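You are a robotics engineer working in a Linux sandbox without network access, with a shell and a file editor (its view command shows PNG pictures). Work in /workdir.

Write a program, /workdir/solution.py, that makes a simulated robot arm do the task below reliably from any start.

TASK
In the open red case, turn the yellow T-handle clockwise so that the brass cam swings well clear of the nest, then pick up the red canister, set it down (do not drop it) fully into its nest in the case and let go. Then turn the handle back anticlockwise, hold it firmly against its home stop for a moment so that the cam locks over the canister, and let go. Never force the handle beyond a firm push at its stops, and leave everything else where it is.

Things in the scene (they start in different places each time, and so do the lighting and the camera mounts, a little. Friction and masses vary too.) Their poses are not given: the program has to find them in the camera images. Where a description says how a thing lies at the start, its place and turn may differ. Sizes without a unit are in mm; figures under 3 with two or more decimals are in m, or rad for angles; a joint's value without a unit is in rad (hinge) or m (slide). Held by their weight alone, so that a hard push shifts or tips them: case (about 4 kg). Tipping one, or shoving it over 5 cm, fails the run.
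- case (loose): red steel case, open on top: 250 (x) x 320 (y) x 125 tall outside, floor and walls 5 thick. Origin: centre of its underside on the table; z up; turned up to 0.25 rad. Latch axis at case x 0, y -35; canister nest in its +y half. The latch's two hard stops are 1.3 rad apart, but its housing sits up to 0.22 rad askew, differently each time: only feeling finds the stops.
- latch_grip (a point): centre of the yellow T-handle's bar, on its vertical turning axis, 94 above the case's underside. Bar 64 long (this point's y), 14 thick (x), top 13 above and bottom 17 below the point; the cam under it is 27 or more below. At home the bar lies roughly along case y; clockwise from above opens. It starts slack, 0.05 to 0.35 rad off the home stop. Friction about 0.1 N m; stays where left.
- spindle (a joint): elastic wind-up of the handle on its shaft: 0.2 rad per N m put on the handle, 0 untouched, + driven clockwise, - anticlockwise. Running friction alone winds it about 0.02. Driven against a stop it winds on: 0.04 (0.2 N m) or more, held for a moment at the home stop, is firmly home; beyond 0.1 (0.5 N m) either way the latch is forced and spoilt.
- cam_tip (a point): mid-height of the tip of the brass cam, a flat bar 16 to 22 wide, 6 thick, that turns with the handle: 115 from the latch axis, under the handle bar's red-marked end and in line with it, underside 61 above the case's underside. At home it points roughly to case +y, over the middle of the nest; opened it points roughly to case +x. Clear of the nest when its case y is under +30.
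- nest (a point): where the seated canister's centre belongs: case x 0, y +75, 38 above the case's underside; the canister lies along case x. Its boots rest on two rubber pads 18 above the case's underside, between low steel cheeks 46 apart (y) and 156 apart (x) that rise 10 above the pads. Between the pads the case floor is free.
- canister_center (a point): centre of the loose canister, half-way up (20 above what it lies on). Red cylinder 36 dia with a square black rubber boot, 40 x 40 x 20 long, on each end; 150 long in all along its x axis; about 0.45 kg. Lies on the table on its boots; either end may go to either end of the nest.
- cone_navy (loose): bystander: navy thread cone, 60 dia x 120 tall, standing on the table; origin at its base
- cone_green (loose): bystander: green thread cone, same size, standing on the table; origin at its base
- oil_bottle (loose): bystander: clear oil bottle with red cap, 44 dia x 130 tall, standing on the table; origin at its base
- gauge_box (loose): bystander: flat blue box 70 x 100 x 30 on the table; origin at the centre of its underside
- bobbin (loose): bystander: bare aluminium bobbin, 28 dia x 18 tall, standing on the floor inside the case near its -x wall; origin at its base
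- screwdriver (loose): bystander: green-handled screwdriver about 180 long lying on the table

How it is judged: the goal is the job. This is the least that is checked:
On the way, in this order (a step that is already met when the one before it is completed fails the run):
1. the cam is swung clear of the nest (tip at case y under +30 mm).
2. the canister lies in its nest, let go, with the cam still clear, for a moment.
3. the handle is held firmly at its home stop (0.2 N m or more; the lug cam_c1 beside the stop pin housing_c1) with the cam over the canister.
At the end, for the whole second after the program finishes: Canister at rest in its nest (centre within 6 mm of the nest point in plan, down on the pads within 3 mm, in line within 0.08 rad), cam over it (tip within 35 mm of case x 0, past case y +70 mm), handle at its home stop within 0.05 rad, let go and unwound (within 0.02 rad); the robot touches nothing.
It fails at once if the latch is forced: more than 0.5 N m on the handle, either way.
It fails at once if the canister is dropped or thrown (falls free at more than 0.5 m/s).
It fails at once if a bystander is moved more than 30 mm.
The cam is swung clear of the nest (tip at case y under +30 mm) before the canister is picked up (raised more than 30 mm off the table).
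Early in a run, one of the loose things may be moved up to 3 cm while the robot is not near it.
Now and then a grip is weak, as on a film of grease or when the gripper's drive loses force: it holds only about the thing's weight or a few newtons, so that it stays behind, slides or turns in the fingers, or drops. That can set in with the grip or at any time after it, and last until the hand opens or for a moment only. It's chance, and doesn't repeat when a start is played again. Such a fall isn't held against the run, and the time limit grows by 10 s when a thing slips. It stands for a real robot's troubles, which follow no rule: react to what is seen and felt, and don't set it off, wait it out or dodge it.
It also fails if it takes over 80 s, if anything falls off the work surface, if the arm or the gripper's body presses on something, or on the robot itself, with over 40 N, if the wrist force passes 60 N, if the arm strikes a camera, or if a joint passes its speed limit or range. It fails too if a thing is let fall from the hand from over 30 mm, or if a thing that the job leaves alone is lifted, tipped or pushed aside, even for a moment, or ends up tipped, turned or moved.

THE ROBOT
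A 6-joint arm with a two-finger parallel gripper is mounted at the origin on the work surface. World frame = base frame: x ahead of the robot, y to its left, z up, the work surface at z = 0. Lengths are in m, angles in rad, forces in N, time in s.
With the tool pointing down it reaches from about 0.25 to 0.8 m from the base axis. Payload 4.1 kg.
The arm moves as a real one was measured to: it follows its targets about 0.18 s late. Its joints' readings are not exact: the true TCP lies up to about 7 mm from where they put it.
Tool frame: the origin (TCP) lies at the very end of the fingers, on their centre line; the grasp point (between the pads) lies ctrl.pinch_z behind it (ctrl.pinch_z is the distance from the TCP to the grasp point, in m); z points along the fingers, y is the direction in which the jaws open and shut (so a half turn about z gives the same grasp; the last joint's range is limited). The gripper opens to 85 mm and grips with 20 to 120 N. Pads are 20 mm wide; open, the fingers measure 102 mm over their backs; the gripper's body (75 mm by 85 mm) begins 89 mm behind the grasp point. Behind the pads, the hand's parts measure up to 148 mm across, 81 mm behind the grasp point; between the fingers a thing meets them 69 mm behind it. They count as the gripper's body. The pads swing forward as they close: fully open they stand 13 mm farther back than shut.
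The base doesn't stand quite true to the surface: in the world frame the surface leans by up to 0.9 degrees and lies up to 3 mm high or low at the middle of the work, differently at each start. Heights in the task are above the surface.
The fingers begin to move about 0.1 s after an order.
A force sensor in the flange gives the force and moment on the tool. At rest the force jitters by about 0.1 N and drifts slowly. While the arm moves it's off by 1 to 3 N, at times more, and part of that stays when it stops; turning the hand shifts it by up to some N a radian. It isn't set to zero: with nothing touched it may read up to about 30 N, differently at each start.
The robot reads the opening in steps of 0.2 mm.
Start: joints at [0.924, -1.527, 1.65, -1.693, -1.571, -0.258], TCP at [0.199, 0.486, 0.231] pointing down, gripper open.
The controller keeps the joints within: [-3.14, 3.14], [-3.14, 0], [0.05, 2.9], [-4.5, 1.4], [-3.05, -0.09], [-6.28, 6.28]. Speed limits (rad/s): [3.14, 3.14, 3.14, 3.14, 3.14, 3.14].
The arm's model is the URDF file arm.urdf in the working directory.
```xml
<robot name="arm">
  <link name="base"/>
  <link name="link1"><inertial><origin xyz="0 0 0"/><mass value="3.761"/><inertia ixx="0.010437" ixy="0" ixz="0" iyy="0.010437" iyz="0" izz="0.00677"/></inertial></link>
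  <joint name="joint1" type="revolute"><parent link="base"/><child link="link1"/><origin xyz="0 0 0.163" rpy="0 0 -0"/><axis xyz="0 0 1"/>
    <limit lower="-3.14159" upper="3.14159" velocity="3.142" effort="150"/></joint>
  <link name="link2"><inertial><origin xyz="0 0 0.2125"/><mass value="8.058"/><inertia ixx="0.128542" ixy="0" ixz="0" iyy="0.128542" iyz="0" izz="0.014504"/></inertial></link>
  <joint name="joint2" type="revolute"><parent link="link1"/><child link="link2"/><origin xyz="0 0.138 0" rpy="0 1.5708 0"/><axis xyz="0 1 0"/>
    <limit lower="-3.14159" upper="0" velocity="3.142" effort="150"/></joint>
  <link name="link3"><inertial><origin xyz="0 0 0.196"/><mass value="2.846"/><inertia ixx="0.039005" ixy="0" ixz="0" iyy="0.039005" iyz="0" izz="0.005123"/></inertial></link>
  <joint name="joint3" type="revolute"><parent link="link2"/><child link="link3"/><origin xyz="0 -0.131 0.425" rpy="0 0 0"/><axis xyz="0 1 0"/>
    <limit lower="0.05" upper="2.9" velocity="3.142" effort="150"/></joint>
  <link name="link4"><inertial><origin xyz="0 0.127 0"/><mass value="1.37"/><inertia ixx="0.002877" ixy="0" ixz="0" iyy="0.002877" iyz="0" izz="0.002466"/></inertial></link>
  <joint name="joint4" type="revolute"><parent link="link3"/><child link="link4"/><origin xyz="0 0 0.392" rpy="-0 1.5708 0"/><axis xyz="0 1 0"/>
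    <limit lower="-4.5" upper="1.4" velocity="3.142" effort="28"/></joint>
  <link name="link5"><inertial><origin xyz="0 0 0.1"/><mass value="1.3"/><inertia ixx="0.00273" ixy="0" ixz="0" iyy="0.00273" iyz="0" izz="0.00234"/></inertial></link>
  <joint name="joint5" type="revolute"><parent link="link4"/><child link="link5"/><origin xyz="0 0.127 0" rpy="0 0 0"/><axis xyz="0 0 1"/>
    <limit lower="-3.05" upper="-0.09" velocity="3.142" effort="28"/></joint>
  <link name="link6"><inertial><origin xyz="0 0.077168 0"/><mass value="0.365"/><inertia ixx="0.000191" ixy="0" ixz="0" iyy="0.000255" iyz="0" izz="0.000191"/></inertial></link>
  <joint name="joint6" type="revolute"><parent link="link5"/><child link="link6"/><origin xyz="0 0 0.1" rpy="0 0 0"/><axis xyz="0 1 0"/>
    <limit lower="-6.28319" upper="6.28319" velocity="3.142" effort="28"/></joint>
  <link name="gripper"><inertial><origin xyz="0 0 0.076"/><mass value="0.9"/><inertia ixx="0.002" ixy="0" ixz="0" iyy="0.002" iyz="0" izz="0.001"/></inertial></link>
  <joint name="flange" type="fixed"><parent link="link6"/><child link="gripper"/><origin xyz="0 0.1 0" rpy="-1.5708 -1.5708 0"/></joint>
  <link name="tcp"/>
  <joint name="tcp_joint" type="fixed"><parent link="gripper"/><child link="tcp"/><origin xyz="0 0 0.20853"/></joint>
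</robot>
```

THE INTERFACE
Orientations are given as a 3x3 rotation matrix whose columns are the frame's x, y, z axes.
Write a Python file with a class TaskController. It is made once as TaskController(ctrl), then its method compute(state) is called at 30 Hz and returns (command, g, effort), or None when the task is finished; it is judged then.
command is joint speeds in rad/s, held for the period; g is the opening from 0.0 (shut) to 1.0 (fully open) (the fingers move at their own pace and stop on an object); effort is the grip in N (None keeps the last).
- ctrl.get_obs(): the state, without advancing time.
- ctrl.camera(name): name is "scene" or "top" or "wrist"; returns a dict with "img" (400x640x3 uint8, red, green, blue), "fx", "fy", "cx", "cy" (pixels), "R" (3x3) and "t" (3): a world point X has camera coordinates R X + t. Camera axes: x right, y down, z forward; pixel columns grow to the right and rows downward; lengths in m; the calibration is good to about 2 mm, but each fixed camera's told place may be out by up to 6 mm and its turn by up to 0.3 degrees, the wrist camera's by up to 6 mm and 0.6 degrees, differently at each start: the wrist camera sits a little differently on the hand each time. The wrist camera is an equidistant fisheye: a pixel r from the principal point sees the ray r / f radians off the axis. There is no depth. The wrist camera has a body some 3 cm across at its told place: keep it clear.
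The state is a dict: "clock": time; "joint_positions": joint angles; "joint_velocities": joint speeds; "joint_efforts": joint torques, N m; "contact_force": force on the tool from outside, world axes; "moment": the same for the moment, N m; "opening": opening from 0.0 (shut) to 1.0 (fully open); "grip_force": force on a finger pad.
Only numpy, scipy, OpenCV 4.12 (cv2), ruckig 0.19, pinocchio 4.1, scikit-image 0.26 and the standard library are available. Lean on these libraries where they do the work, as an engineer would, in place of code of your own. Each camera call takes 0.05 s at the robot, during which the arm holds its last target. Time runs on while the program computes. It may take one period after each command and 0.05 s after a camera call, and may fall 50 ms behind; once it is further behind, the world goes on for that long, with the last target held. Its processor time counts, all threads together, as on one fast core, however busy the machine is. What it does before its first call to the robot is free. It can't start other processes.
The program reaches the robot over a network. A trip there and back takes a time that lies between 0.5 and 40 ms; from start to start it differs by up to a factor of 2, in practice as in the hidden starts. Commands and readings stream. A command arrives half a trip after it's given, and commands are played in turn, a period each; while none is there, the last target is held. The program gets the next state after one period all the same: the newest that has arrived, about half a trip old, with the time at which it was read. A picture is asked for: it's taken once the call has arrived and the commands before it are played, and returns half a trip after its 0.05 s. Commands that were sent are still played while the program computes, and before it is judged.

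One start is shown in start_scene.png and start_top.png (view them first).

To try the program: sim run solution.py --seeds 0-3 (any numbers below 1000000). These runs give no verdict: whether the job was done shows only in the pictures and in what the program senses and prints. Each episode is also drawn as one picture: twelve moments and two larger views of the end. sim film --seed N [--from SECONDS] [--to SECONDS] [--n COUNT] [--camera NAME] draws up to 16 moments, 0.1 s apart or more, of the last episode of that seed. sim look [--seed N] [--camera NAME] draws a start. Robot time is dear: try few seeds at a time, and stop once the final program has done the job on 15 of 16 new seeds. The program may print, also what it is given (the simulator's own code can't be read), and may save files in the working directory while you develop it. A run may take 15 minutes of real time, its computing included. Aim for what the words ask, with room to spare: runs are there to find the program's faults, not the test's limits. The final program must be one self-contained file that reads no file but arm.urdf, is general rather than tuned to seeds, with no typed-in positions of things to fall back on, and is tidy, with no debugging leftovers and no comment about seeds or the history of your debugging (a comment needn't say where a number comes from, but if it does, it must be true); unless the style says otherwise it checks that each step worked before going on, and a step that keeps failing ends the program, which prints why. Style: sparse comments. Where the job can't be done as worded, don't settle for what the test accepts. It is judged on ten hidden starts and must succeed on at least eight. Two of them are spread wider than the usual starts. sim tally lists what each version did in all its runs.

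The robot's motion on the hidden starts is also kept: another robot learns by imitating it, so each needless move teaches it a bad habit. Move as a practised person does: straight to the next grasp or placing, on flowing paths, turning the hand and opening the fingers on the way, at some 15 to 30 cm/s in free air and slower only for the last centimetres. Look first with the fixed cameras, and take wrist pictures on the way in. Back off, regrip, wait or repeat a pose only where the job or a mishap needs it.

View /workdir/start_scene.png

View /workdir/start_top.png

```bash
cd /workdir; ls -la; sim --help; sim run --help; sim look --help; sim film --help; nproc; python --version
```

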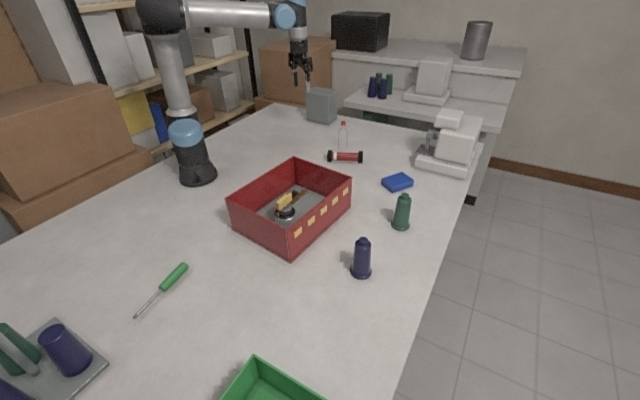

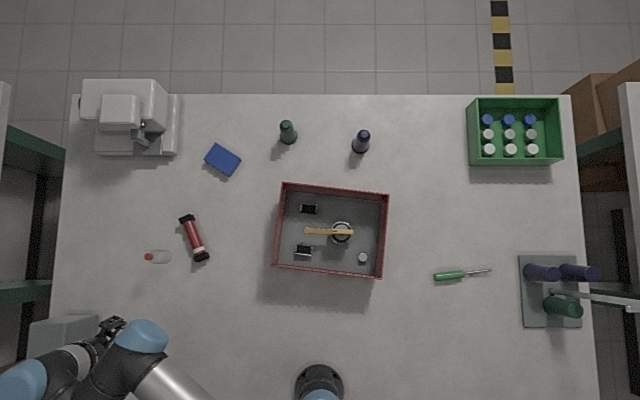

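```text
total 668
drwxr-xr-x  3 agent agent   4096 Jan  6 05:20 .
drwxr-xr-x 23 root  root    4096 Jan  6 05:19 ..
-rw-r--r--  1 agent agent   2854 Jan  1  1970 arm.urdf
drwxr-xr-x  2 agent agent   4096 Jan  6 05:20 pics
-rw-r--r--  1 agent agent 313146 Jan  1  1970 start_scene.png
-rw-r--r--  1 agent agent 350886 Jan  1  1970 start_top.png
usage: sim [-h] {run,look,film,tally} ...

positional arguments:
  {run,look,film,tally}

options:
  -h, --help            show this help message and exit
usage: sim run [-h] [--seeds SEEDS] [--film] program

positional arguments:
  program

options:
  -h, --help     show this help message and exit
  --seeds SEEDS
  --film
usage: sim look [-h] [--seed SEED] [--camera CAMERA]

options:
  -h, --help       show this help message and exit
  --seed SEED
  --camera CAMERA
usage: sim film [-h] [--seed SEED] [--from START] [--to STOP] [--n N]
                [--camera CAMERA]

options:
  -h, --help       show this help message and exit
  --seed SEED
  --from START
  --to STOP
  --n N
  --camera CAMERA
4
Python 3.13.15
```

```bash
cd /workdir; mkdir -p dev; cat > dev/probe.py <<'E'
import numpy as np, pickle, time, os
class TaskController:
    def __init__(s, ctrl):
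        s.c=ctrl
        print([a for a in dir(ctrl) if not a.startswith('_')], ctrl.pinch_z)
        d={n:ctrl.camera(n) for n in ('scene','top','wrist')}
        d['obs']=ctrl.get_obs()
        print(d['obs'])
        for n in ('scene','top','wrist'):
            c=d[n]; print(n,{k:v for k,v in c.items() if k!='img'}, -np.array(c['R']).T@c['t'])
        i=0
        while os.path.exists(f'dev/start{i}.pkl'): i+=1
        pickle.dump(d,open(f'dev/start{i}.pkl','wb'))
    def compute(s,st): return None
E
sim run dev/probe.py --seeds 0-0; ls dev pics; sim look --seed 1 --camera wrist; sim tally
```

```text
seed 0: ran (1.47 s)
  peaks (forces smoothed over 0.04 s; joint_speed as a share of its limit): {'wrist_N': 0.03, 'joint_speed': 0.0}
  printed:
    ['Unreachable', 'camera', 'get_obs', 'pinch_z'] 0.0188
    {'clock': 0.1667, 'joint_positions': array([ 0.923904, -1.527096,  1.649604, -1.6932  , -1.5708  , -0.258096]), 'joint_velocities': array([ 1.73644712e-06,  2.07886787e-03, -1.15001384e-03, -6.14379998e-04,
            7.51208300e-04, -1.38601404e-04]), 'joint_efforts': array([-3.91268855e-02, -2.50950616e+01, -2.29806987e+01, -2.51341236e+00,
           -4.63961475e-03, -9.18346953e-04]), 'contact_force': array([  3.67008442,   6.62124423, -10.9808094 ]), 'moment': array([ 0.16051512, -0.19768924, -0.06686033]), 'grip_force': 0.0, 'opening': 1.0004918032786885}
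    scene {'fx': 320.15562202223555, 'fy': 320.15562202223555, 'cx': 314.4198858011158, 'cy': 198.17691276068777, 'R': array([[ 0.87096332,  0.49132848,  0.00438309],
           [ 0.29477518, -0.51536068, -0.80468066],
           [-0.39310366,  0.70213937, -0.59369169]]), 't': array([-0.48388425, -0.08355796,  1.29562469])} [ 0.95539105 -0.71502547  0.70408505]
    top {'fx': 377.15713971433, 'fy': 377.15713971433, 'cx': 315.05720826476767, 'cy': 201.5313750817457, 'R': array([[-0.00733433, -0.99995282, -0.00636907],
           [-0.99241368,  0.00806042, -0.12267891],
           [ 0.12272445,  0.00542099, -0.99242598]]), 't': array([0.01319022, 0.56023854, 1.15785333])} [0.41398821 0.00239713 1.21789718]
    wrist {'fx': 349.6451303108865, 'fy': 349.6451303108865, 'cx': 318.2676928748009, 'cy': 200.79319692666903, 'R': array([[ 9.25340059e-01, -3.79138165e-01,  1.63819569e-04],
           [-3.65415186e-01, -8.91731833e-01,  2.66994532e-01],
           [-1.01081734e-01, -2.47120598e-01, -9.63698030e-01]]), 't': array([-0.02337718,  0.47187218,  0.56696936])} [0.25137135 0.55203007 0.42040379]
1 run
dev:
probe.py
start0.pkl

pics:
picture: /workdir/pics/look_1.png
version 1, dev/probe.py: 1 runs, on seeds 0; peak wrist force 0 N, highest fall 0 mm, largest shift of a thing to be left alone 0 mm
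The program as it stands hasn't run.
```

```bash
cd /workdir; sed -i '/print/d; /for n in (.scene.,.top.,.wrist.):$/d' dev/probe.py; cat dev/probe.py; sim run dev/probe.py --seeds 1-11 | grep seed; ls dev; cat > dev/m.py <<'E'
import pickle,cv2,numpy as np
ims=[]
for i in range(12):
    d=pickle.load(open(f'dev/start{i}.pkl','rb'))
    ims.append(d['top']['img'][70:340,100:540,::-1])
cv2.imwrite('dev/m.png',np.vstack([np.hstack(ims[i:i+3]) for i in range(0,12,3)]))
d=pickle.load(open(f'dev/start0.pkl','rb'))
cv2.imwrite('dev/z.png',np.vstack([cv2.resize(d['top']['img'][160:300,160:420,::-1],None,fx=5,fy=5,interpolation=cv2.INTER_CUBIC),cv2.resize(d['scene']['img'][130:270,160:420,::-1],None,fx=5,fy=5,interpolation=cv2.INTER_CUBIC)]))
E
python dev/m.py
```

View /workdir/dev/m.png

View /workdir/dev/z.png

View /workdir/pics/look_1.png

```text
import numpy as np, pickle, time, os
class TaskController:
    def __init__(s, ctrl):
        s.c=ctrl
        d={n:ctrl.camera(n) for n in ('scene','top','wrist')}
        d['obs']=ctrl.get_obs()
        i=0
        while os.path.exists(f'dev/start{i}.pkl'): i+=1
        pickle.dump(d,open(f'dev/start{i}.pkl','wb'))
    def compute(s,st): return None
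seed 1: ran (1.47 s)
seed 2: ran (1.47 s)
seed 3: ran (1.47 s)
seed 4: ran (1.47 s)
seed 5: ran (1.47 s)
seed 6: ran (1.47 s)
seed 7: ran (1.47 s)
seed 8: ran (1.47 s)
seed 9: ran (1.47 s)
seed 10: ran (1.47 s)
seed 11: ran (1.47 s)
probe.py
start0.pkl
start1.pkl
start10.pkl
start11.pkl
start2.pkl
start3.pkl
start4.pkl
start5.pkl
start6.pkl
start7.pkl
start8.pkl
start9.pkl
```

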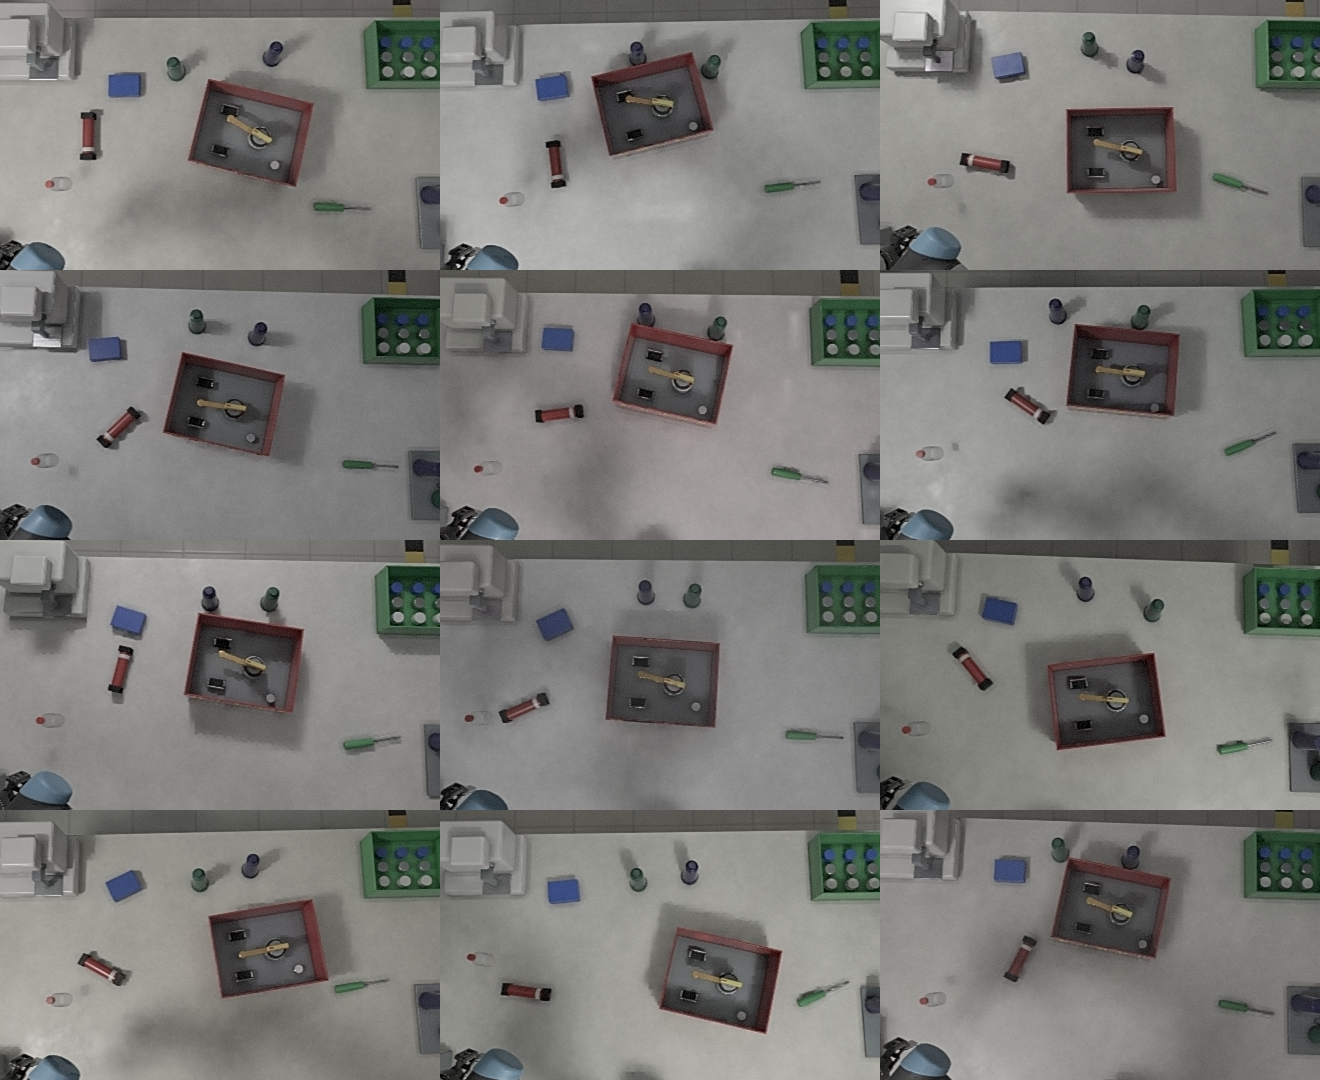

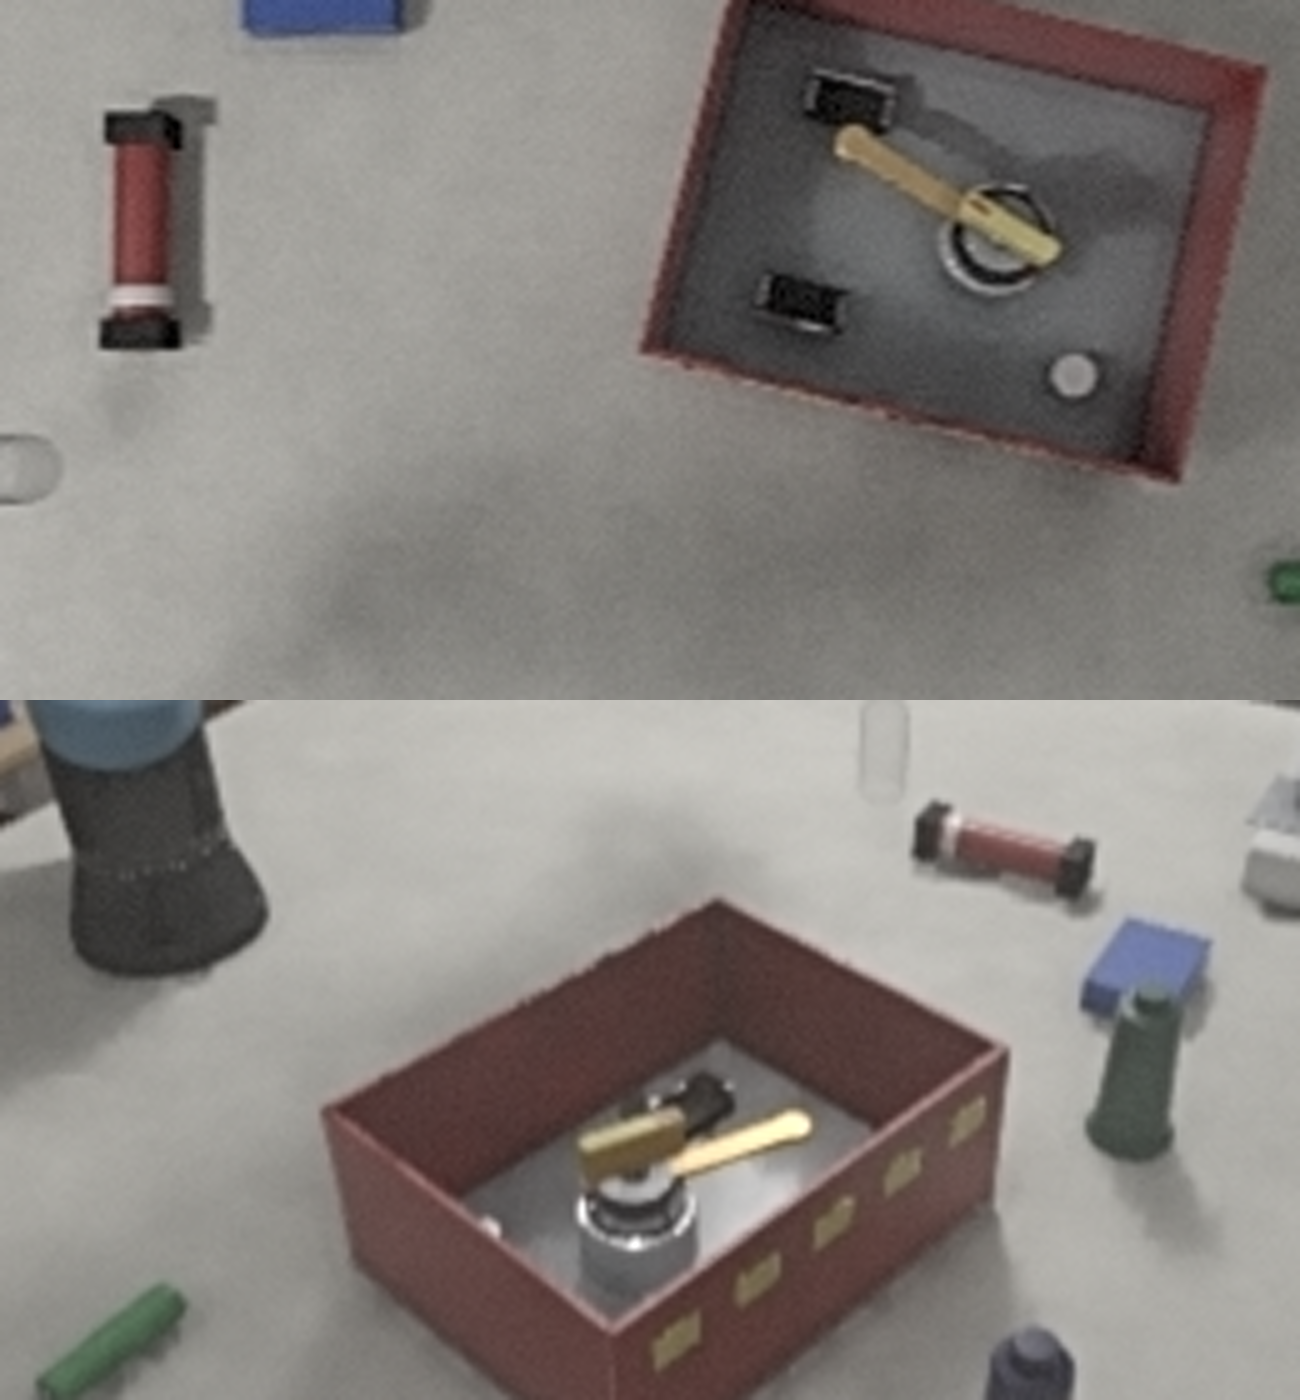

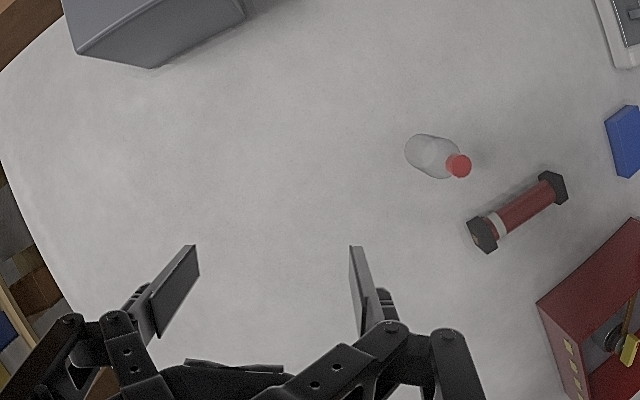

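```bash
cd /workdir; cat > dev/m.py <<'E'
import pickle,cv2,numpy as np, pinocchio as pin
from scipy.spatial.transform import Rotation as Ro
np.set_printoptions(precision=4,suppress=True,linewidth=150)
m=pin.buildModelFromUrdf('arm.urdf');D=m.createData();f=m.getFrameId('tcp')
ims=[]
for i in range(12):
    d=pickle.load(open(f'dev/start{i}.pkl','rb'))
    pin.framesForwardKinematics(m,D,d['obs']['joint_positions']);T=D.oMf[f]
    c=d['wrist'];p=-c['R'].T@c['t']
    print(T.rotation.T@(p-T.translation),Ro.from_matrix(T.rotation.T@c['R'].T).as_euler('ZYX',degrees=True),c['fx'],c['cx'],c['cy'], -d['top']['R'].T@d['top']['t'],d['top']['fx'],d['obs']['joint_positions'][:2])
    ims.append(c['img'][:,:,::-1])
print(T)
cv2.imwrite('dev/m.png',np.vstack([np.hstack(ims[i:i+3]) for i in range(0,12,3)]))
cv2.imwrite('dev/z.png',np.vstack([cv2.resize(ims[i][200:400,120:520],None,fx=4,fy=4,interpolation=cv2.INTER_CUBIC) for i in (0,2)]))
E
python dev/m.py
```

View /workdir/dev/m.png

View /workdir/dev/z.png

```text
[ 0.0811  0.0233 -0.1893] [ 90.0041   0.0106 -15.4793] 349.6451303108865 318.2676928748009 200.79319692666903 [0.414  0.0024 1.2179] 377.15713971433 [ 0.9239 -1.5271]
[ 0.0811  0.0234 -0.1893] [ 90.0041   0.0106 -15.4793] 349.6451303108865 318.2676928748009 200.79319692666903 [0.4115 0.0242 1.238 ] 377.15713971433 [ 0.9239 -1.5271]
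[ 0.0811  0.0233 -0.1893] [ 90.0041   0.0106 -15.4793] 349.6451303108865 318.2676928748009 200.79319692666903 [0.4022 0.0179 1.2382] 377.15713971433 [ 0.9239 -1.5271]
[ 0.0811  0.0234 -0.1892] [ 90.0041   0.0106 -15.4793] 349.6451303108865 318.2676928748009 200.79319692666903 [0.4043 0.0272 1.2408] 377.15713971433 [ 0.9239 -1.5271]
[ 0.0811  0.0234 -0.1893] [ 90.0041   0.0106 -15.4793] 349.6451303108865 318.2676928748009 200.79319692666903 [0.4082 0.0133 1.244 ] 377.15713971433 [ 0.9239 -1.5271]
[ 0.0811  0.0233 -0.1893] [ 90.0041   0.0106 -15.4793] 349.6451303108865 318.2676928748009 200.79319692666903 [0.4065 0.0192 1.2267] 377.15713971433 [ 0.9239 -1.5271]
[ 0.0811  0.0234 -0.1893] [ 90.0041   0.0106 -15.4793] 349.6451303108865 318.2676928748009 200.79319692666903 [ 0.3844 -0.0012  1.2205] 377.15713971433 [ 0.9239 -1.5271]
[ 0.0811  0.0234 -0.1893] [ 90.0041   0.0106 -15.4792] 349.6451303108865 318.2676928748009 200.79319692666903 [0.4465 0.0058 1.2333] 377.15713971433 [ 0.9239 -1.5271]
[ 0.0811  0.0234 -0.1892] [ 90.0041   0.0106 -15.4793] 349.6451303108865 318.2676928748009 200.79319692666903 [0.4346 0.0331 1.2326] 377.15713971433 [ 0.9239 -1.5271]
[ 0.0811  0.0234 -0.1892] [ 90.0041   0.0106 -15.4792] 349.6451303108865 318.2676928748009 200.79319692666903 [0.4191 0.0291 1.2416] 377.15713971433 [ 0.9239 -1.5271]
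[ 0.0811  0.0234 -0.1892] [ 90.0041   0.0106 -15.4793] 349.6451303108865 318.2676928748009 200.79319692666903 [0.3959 0.0211 1.2434] 377.15713971433 [ 0.9239 -1.5271]
[ 0.0811  0.0233 -0.1893] [ 90.0041   0.0106 -15.4793] 349.6451303108865 318.2676928748009 200.79319692666903 [0.4457 0.0063 1.2492] 377.15713971433 [ 0.9239 -1.5271]
  R =
    0.379071     0.925367 -6.09764e-05
    0.925367    -0.379071 -9.27171e-05
-0.000108912 -2.12791e-05           -1
  p = 0.199008 0.485804 0.231148
```

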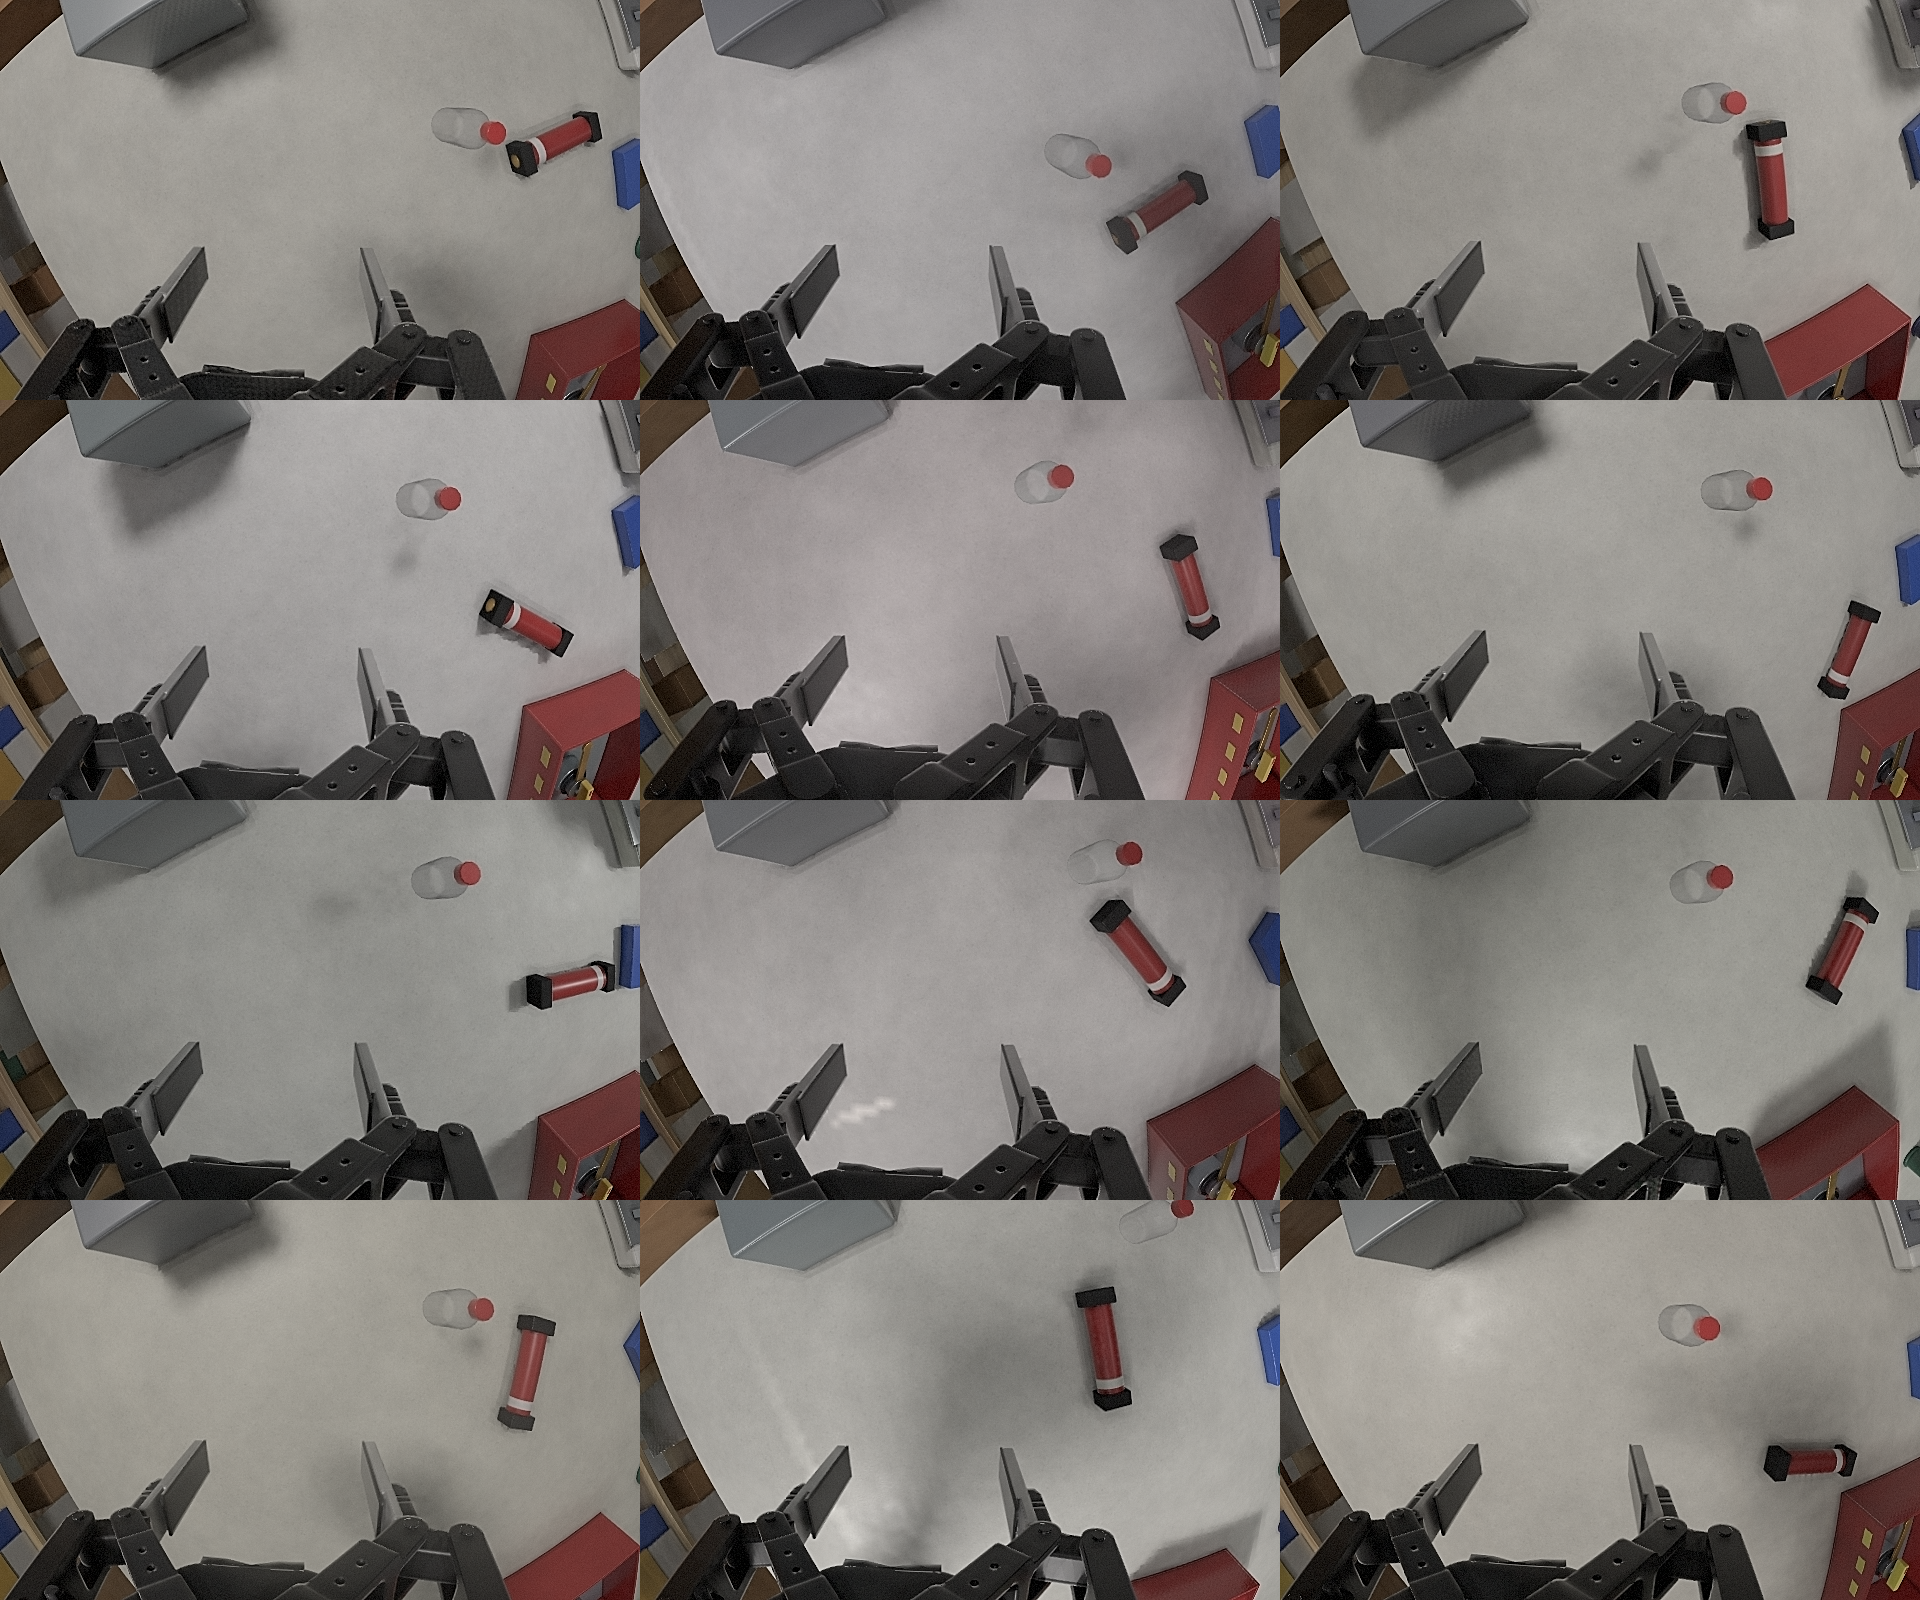

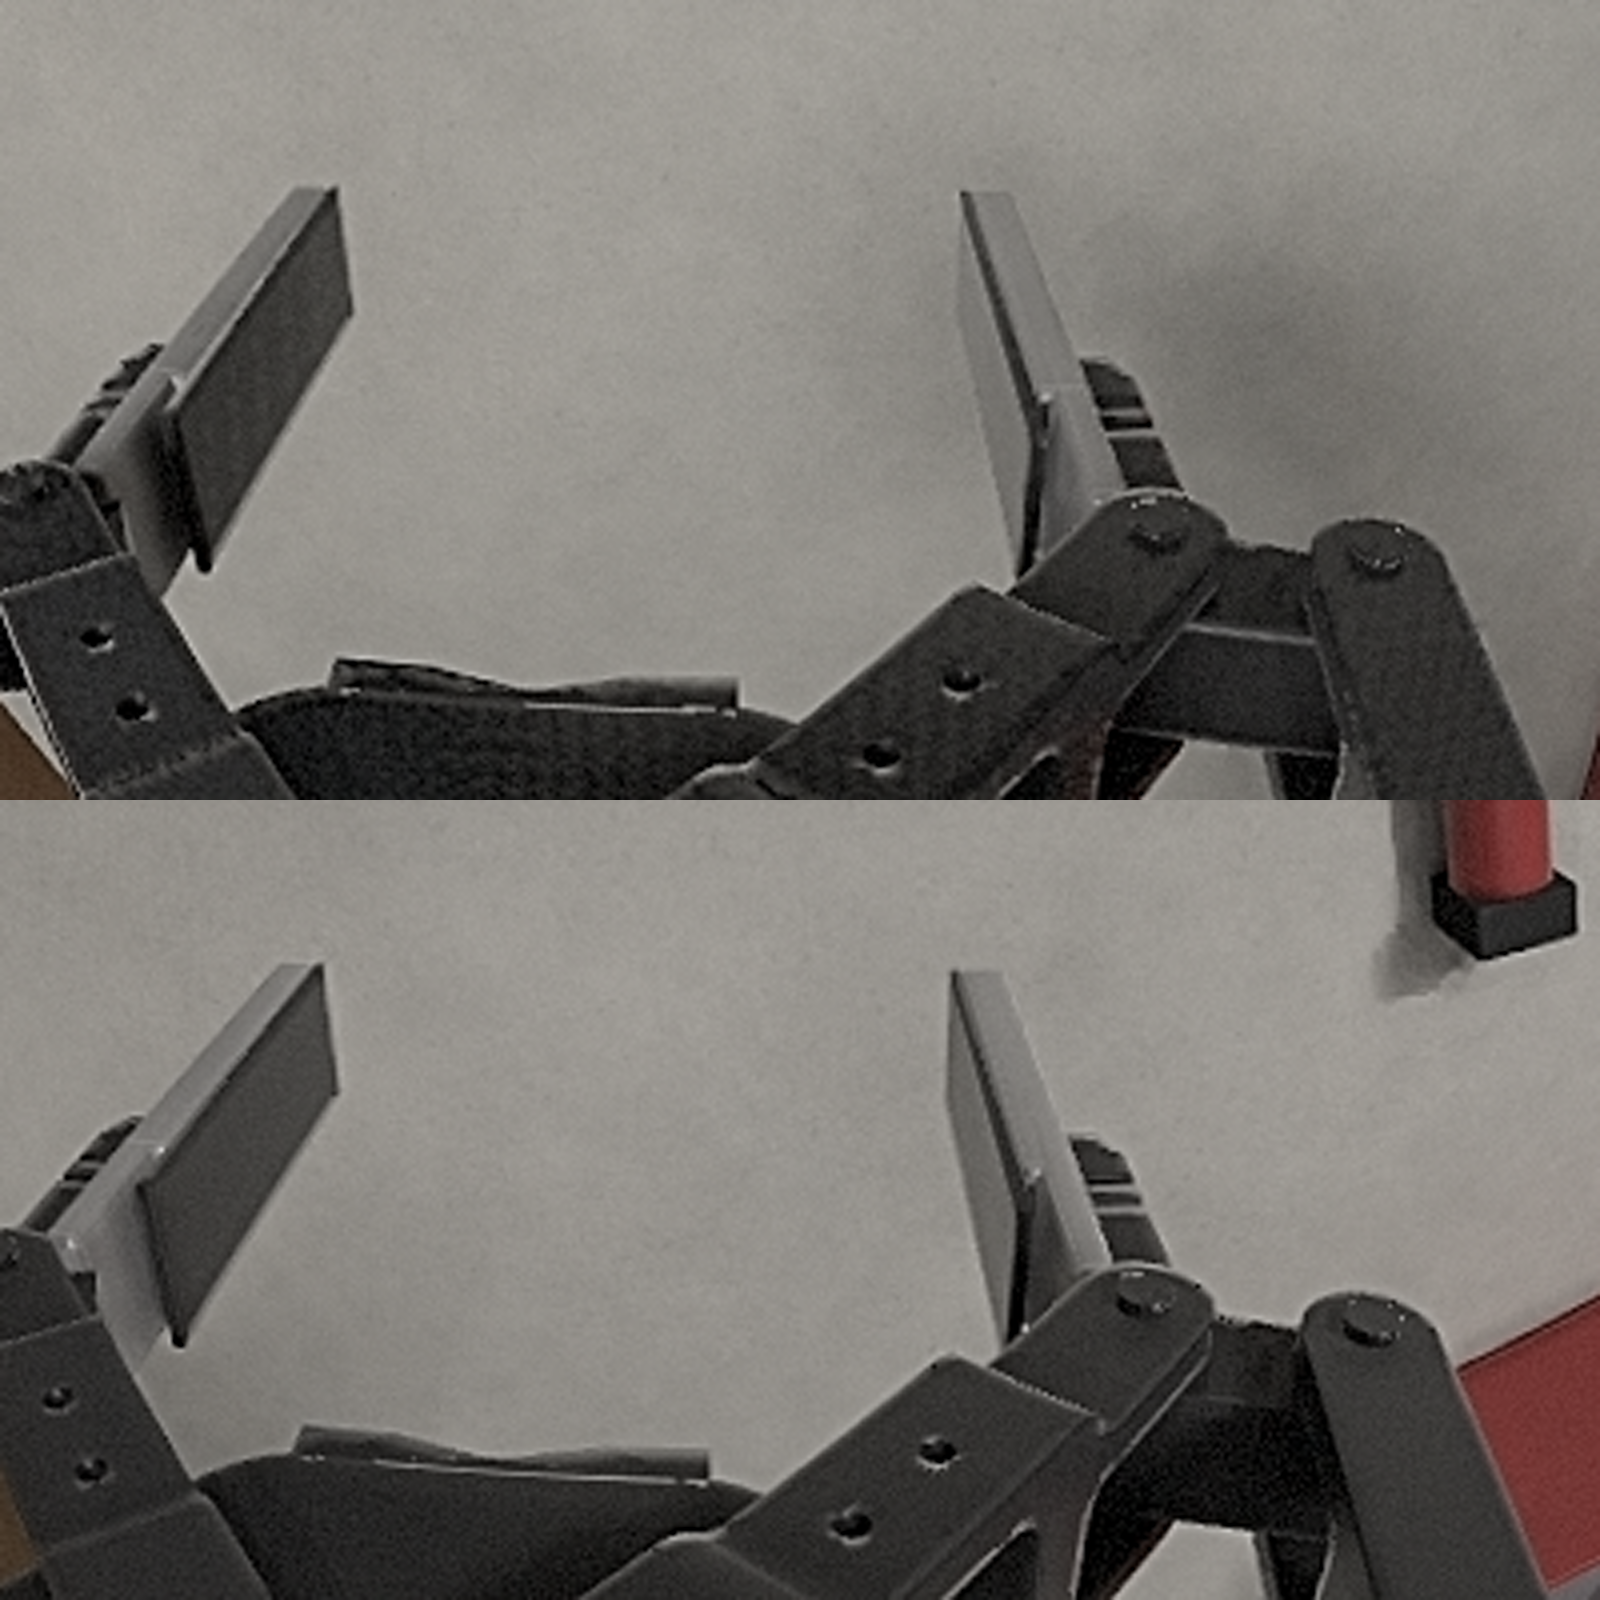

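```bash
cd /workdir; cat > dev/m.py <<'E'
import pickle,cv2,numpy as np, pinocchio as pin
m=pin.buildModelFromUrdf('arm.urdf');D=m.createData();f=m.getFrameId('tcp')
def proj(c,X):
    p=X@c['R'].T+c['t'];r=np.hypot(p[:,0],p[:,1]);th=np.arctan2(r,p[:,2])
    return np.c_[c['cx']+c['fx']*th*p[:,0]/r,c['cy']+c['fy']*th*p[:,1]/r]
ims=[]
for i in range(12):
    d=pickle.load(open(f'dev/start{i}.pkl','rb'))
    pin.framesForwardKinematics(m,D,d['obs']['joint_positions']);T=D.oMf[f]
    c=d['wrist'];im=cv2.resize(c['img'][230:360,130:420,::-1],None,fx=3,fy=3,interpolation=cv2.INTER_CUBIC)
    for s in (-1,1):
        X=np.array([[x,s*.0425,z] for x,z in((.011,-.013),(-.011,-.013),(-.011,-.0505),(.011,-.0505))])@T.rotation.T+T.translation
        u=(proj(c,X)-[130,230]+.5)*3-.5
        cv2.polylines(im,[np.int32(u*16)],True,(0,255,0),1,cv2.LINE_AA,4)
    ims.append(im)
cv2.imwrite('dev/m.png',np.vstack([np.hstack(ims[i:i+2]) for i in range(0,10,2)]))
d=pickle.load(open(f'dev/start2.pkl','rb'))
for n,sl in(('wrist',np.s_[100:260,420:560]),('top',np.s_[160:280,150:410])):
    im=d[n]['img'][sl].astype(np.float32);r,g,b=im[...,0],im[...,1],im[...,2]
    fe=[(r-g)/(r+g+20)*400,(np.minimum(r,g)-b)/(g+b+20)*600,np.log(im.max(2)+10)*80-200]
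    cv2.imwrite(f'dev/f_{n}.png',cv2.resize(np.hstack([im[...,::-1]]+[np.dstack([x]*3) for x in fe]).clip(0,255).astype('u1'),None,fx=2 if n=='top' else 3,fy=2 if n=='top' else 3,interpolation=cv2.INTER_NEAREST))
E
python dev/m.py
```

View /workdir/dev/m.png

View /workdir/dev/f_wrist.png

View /workdir/dev/f_top.png

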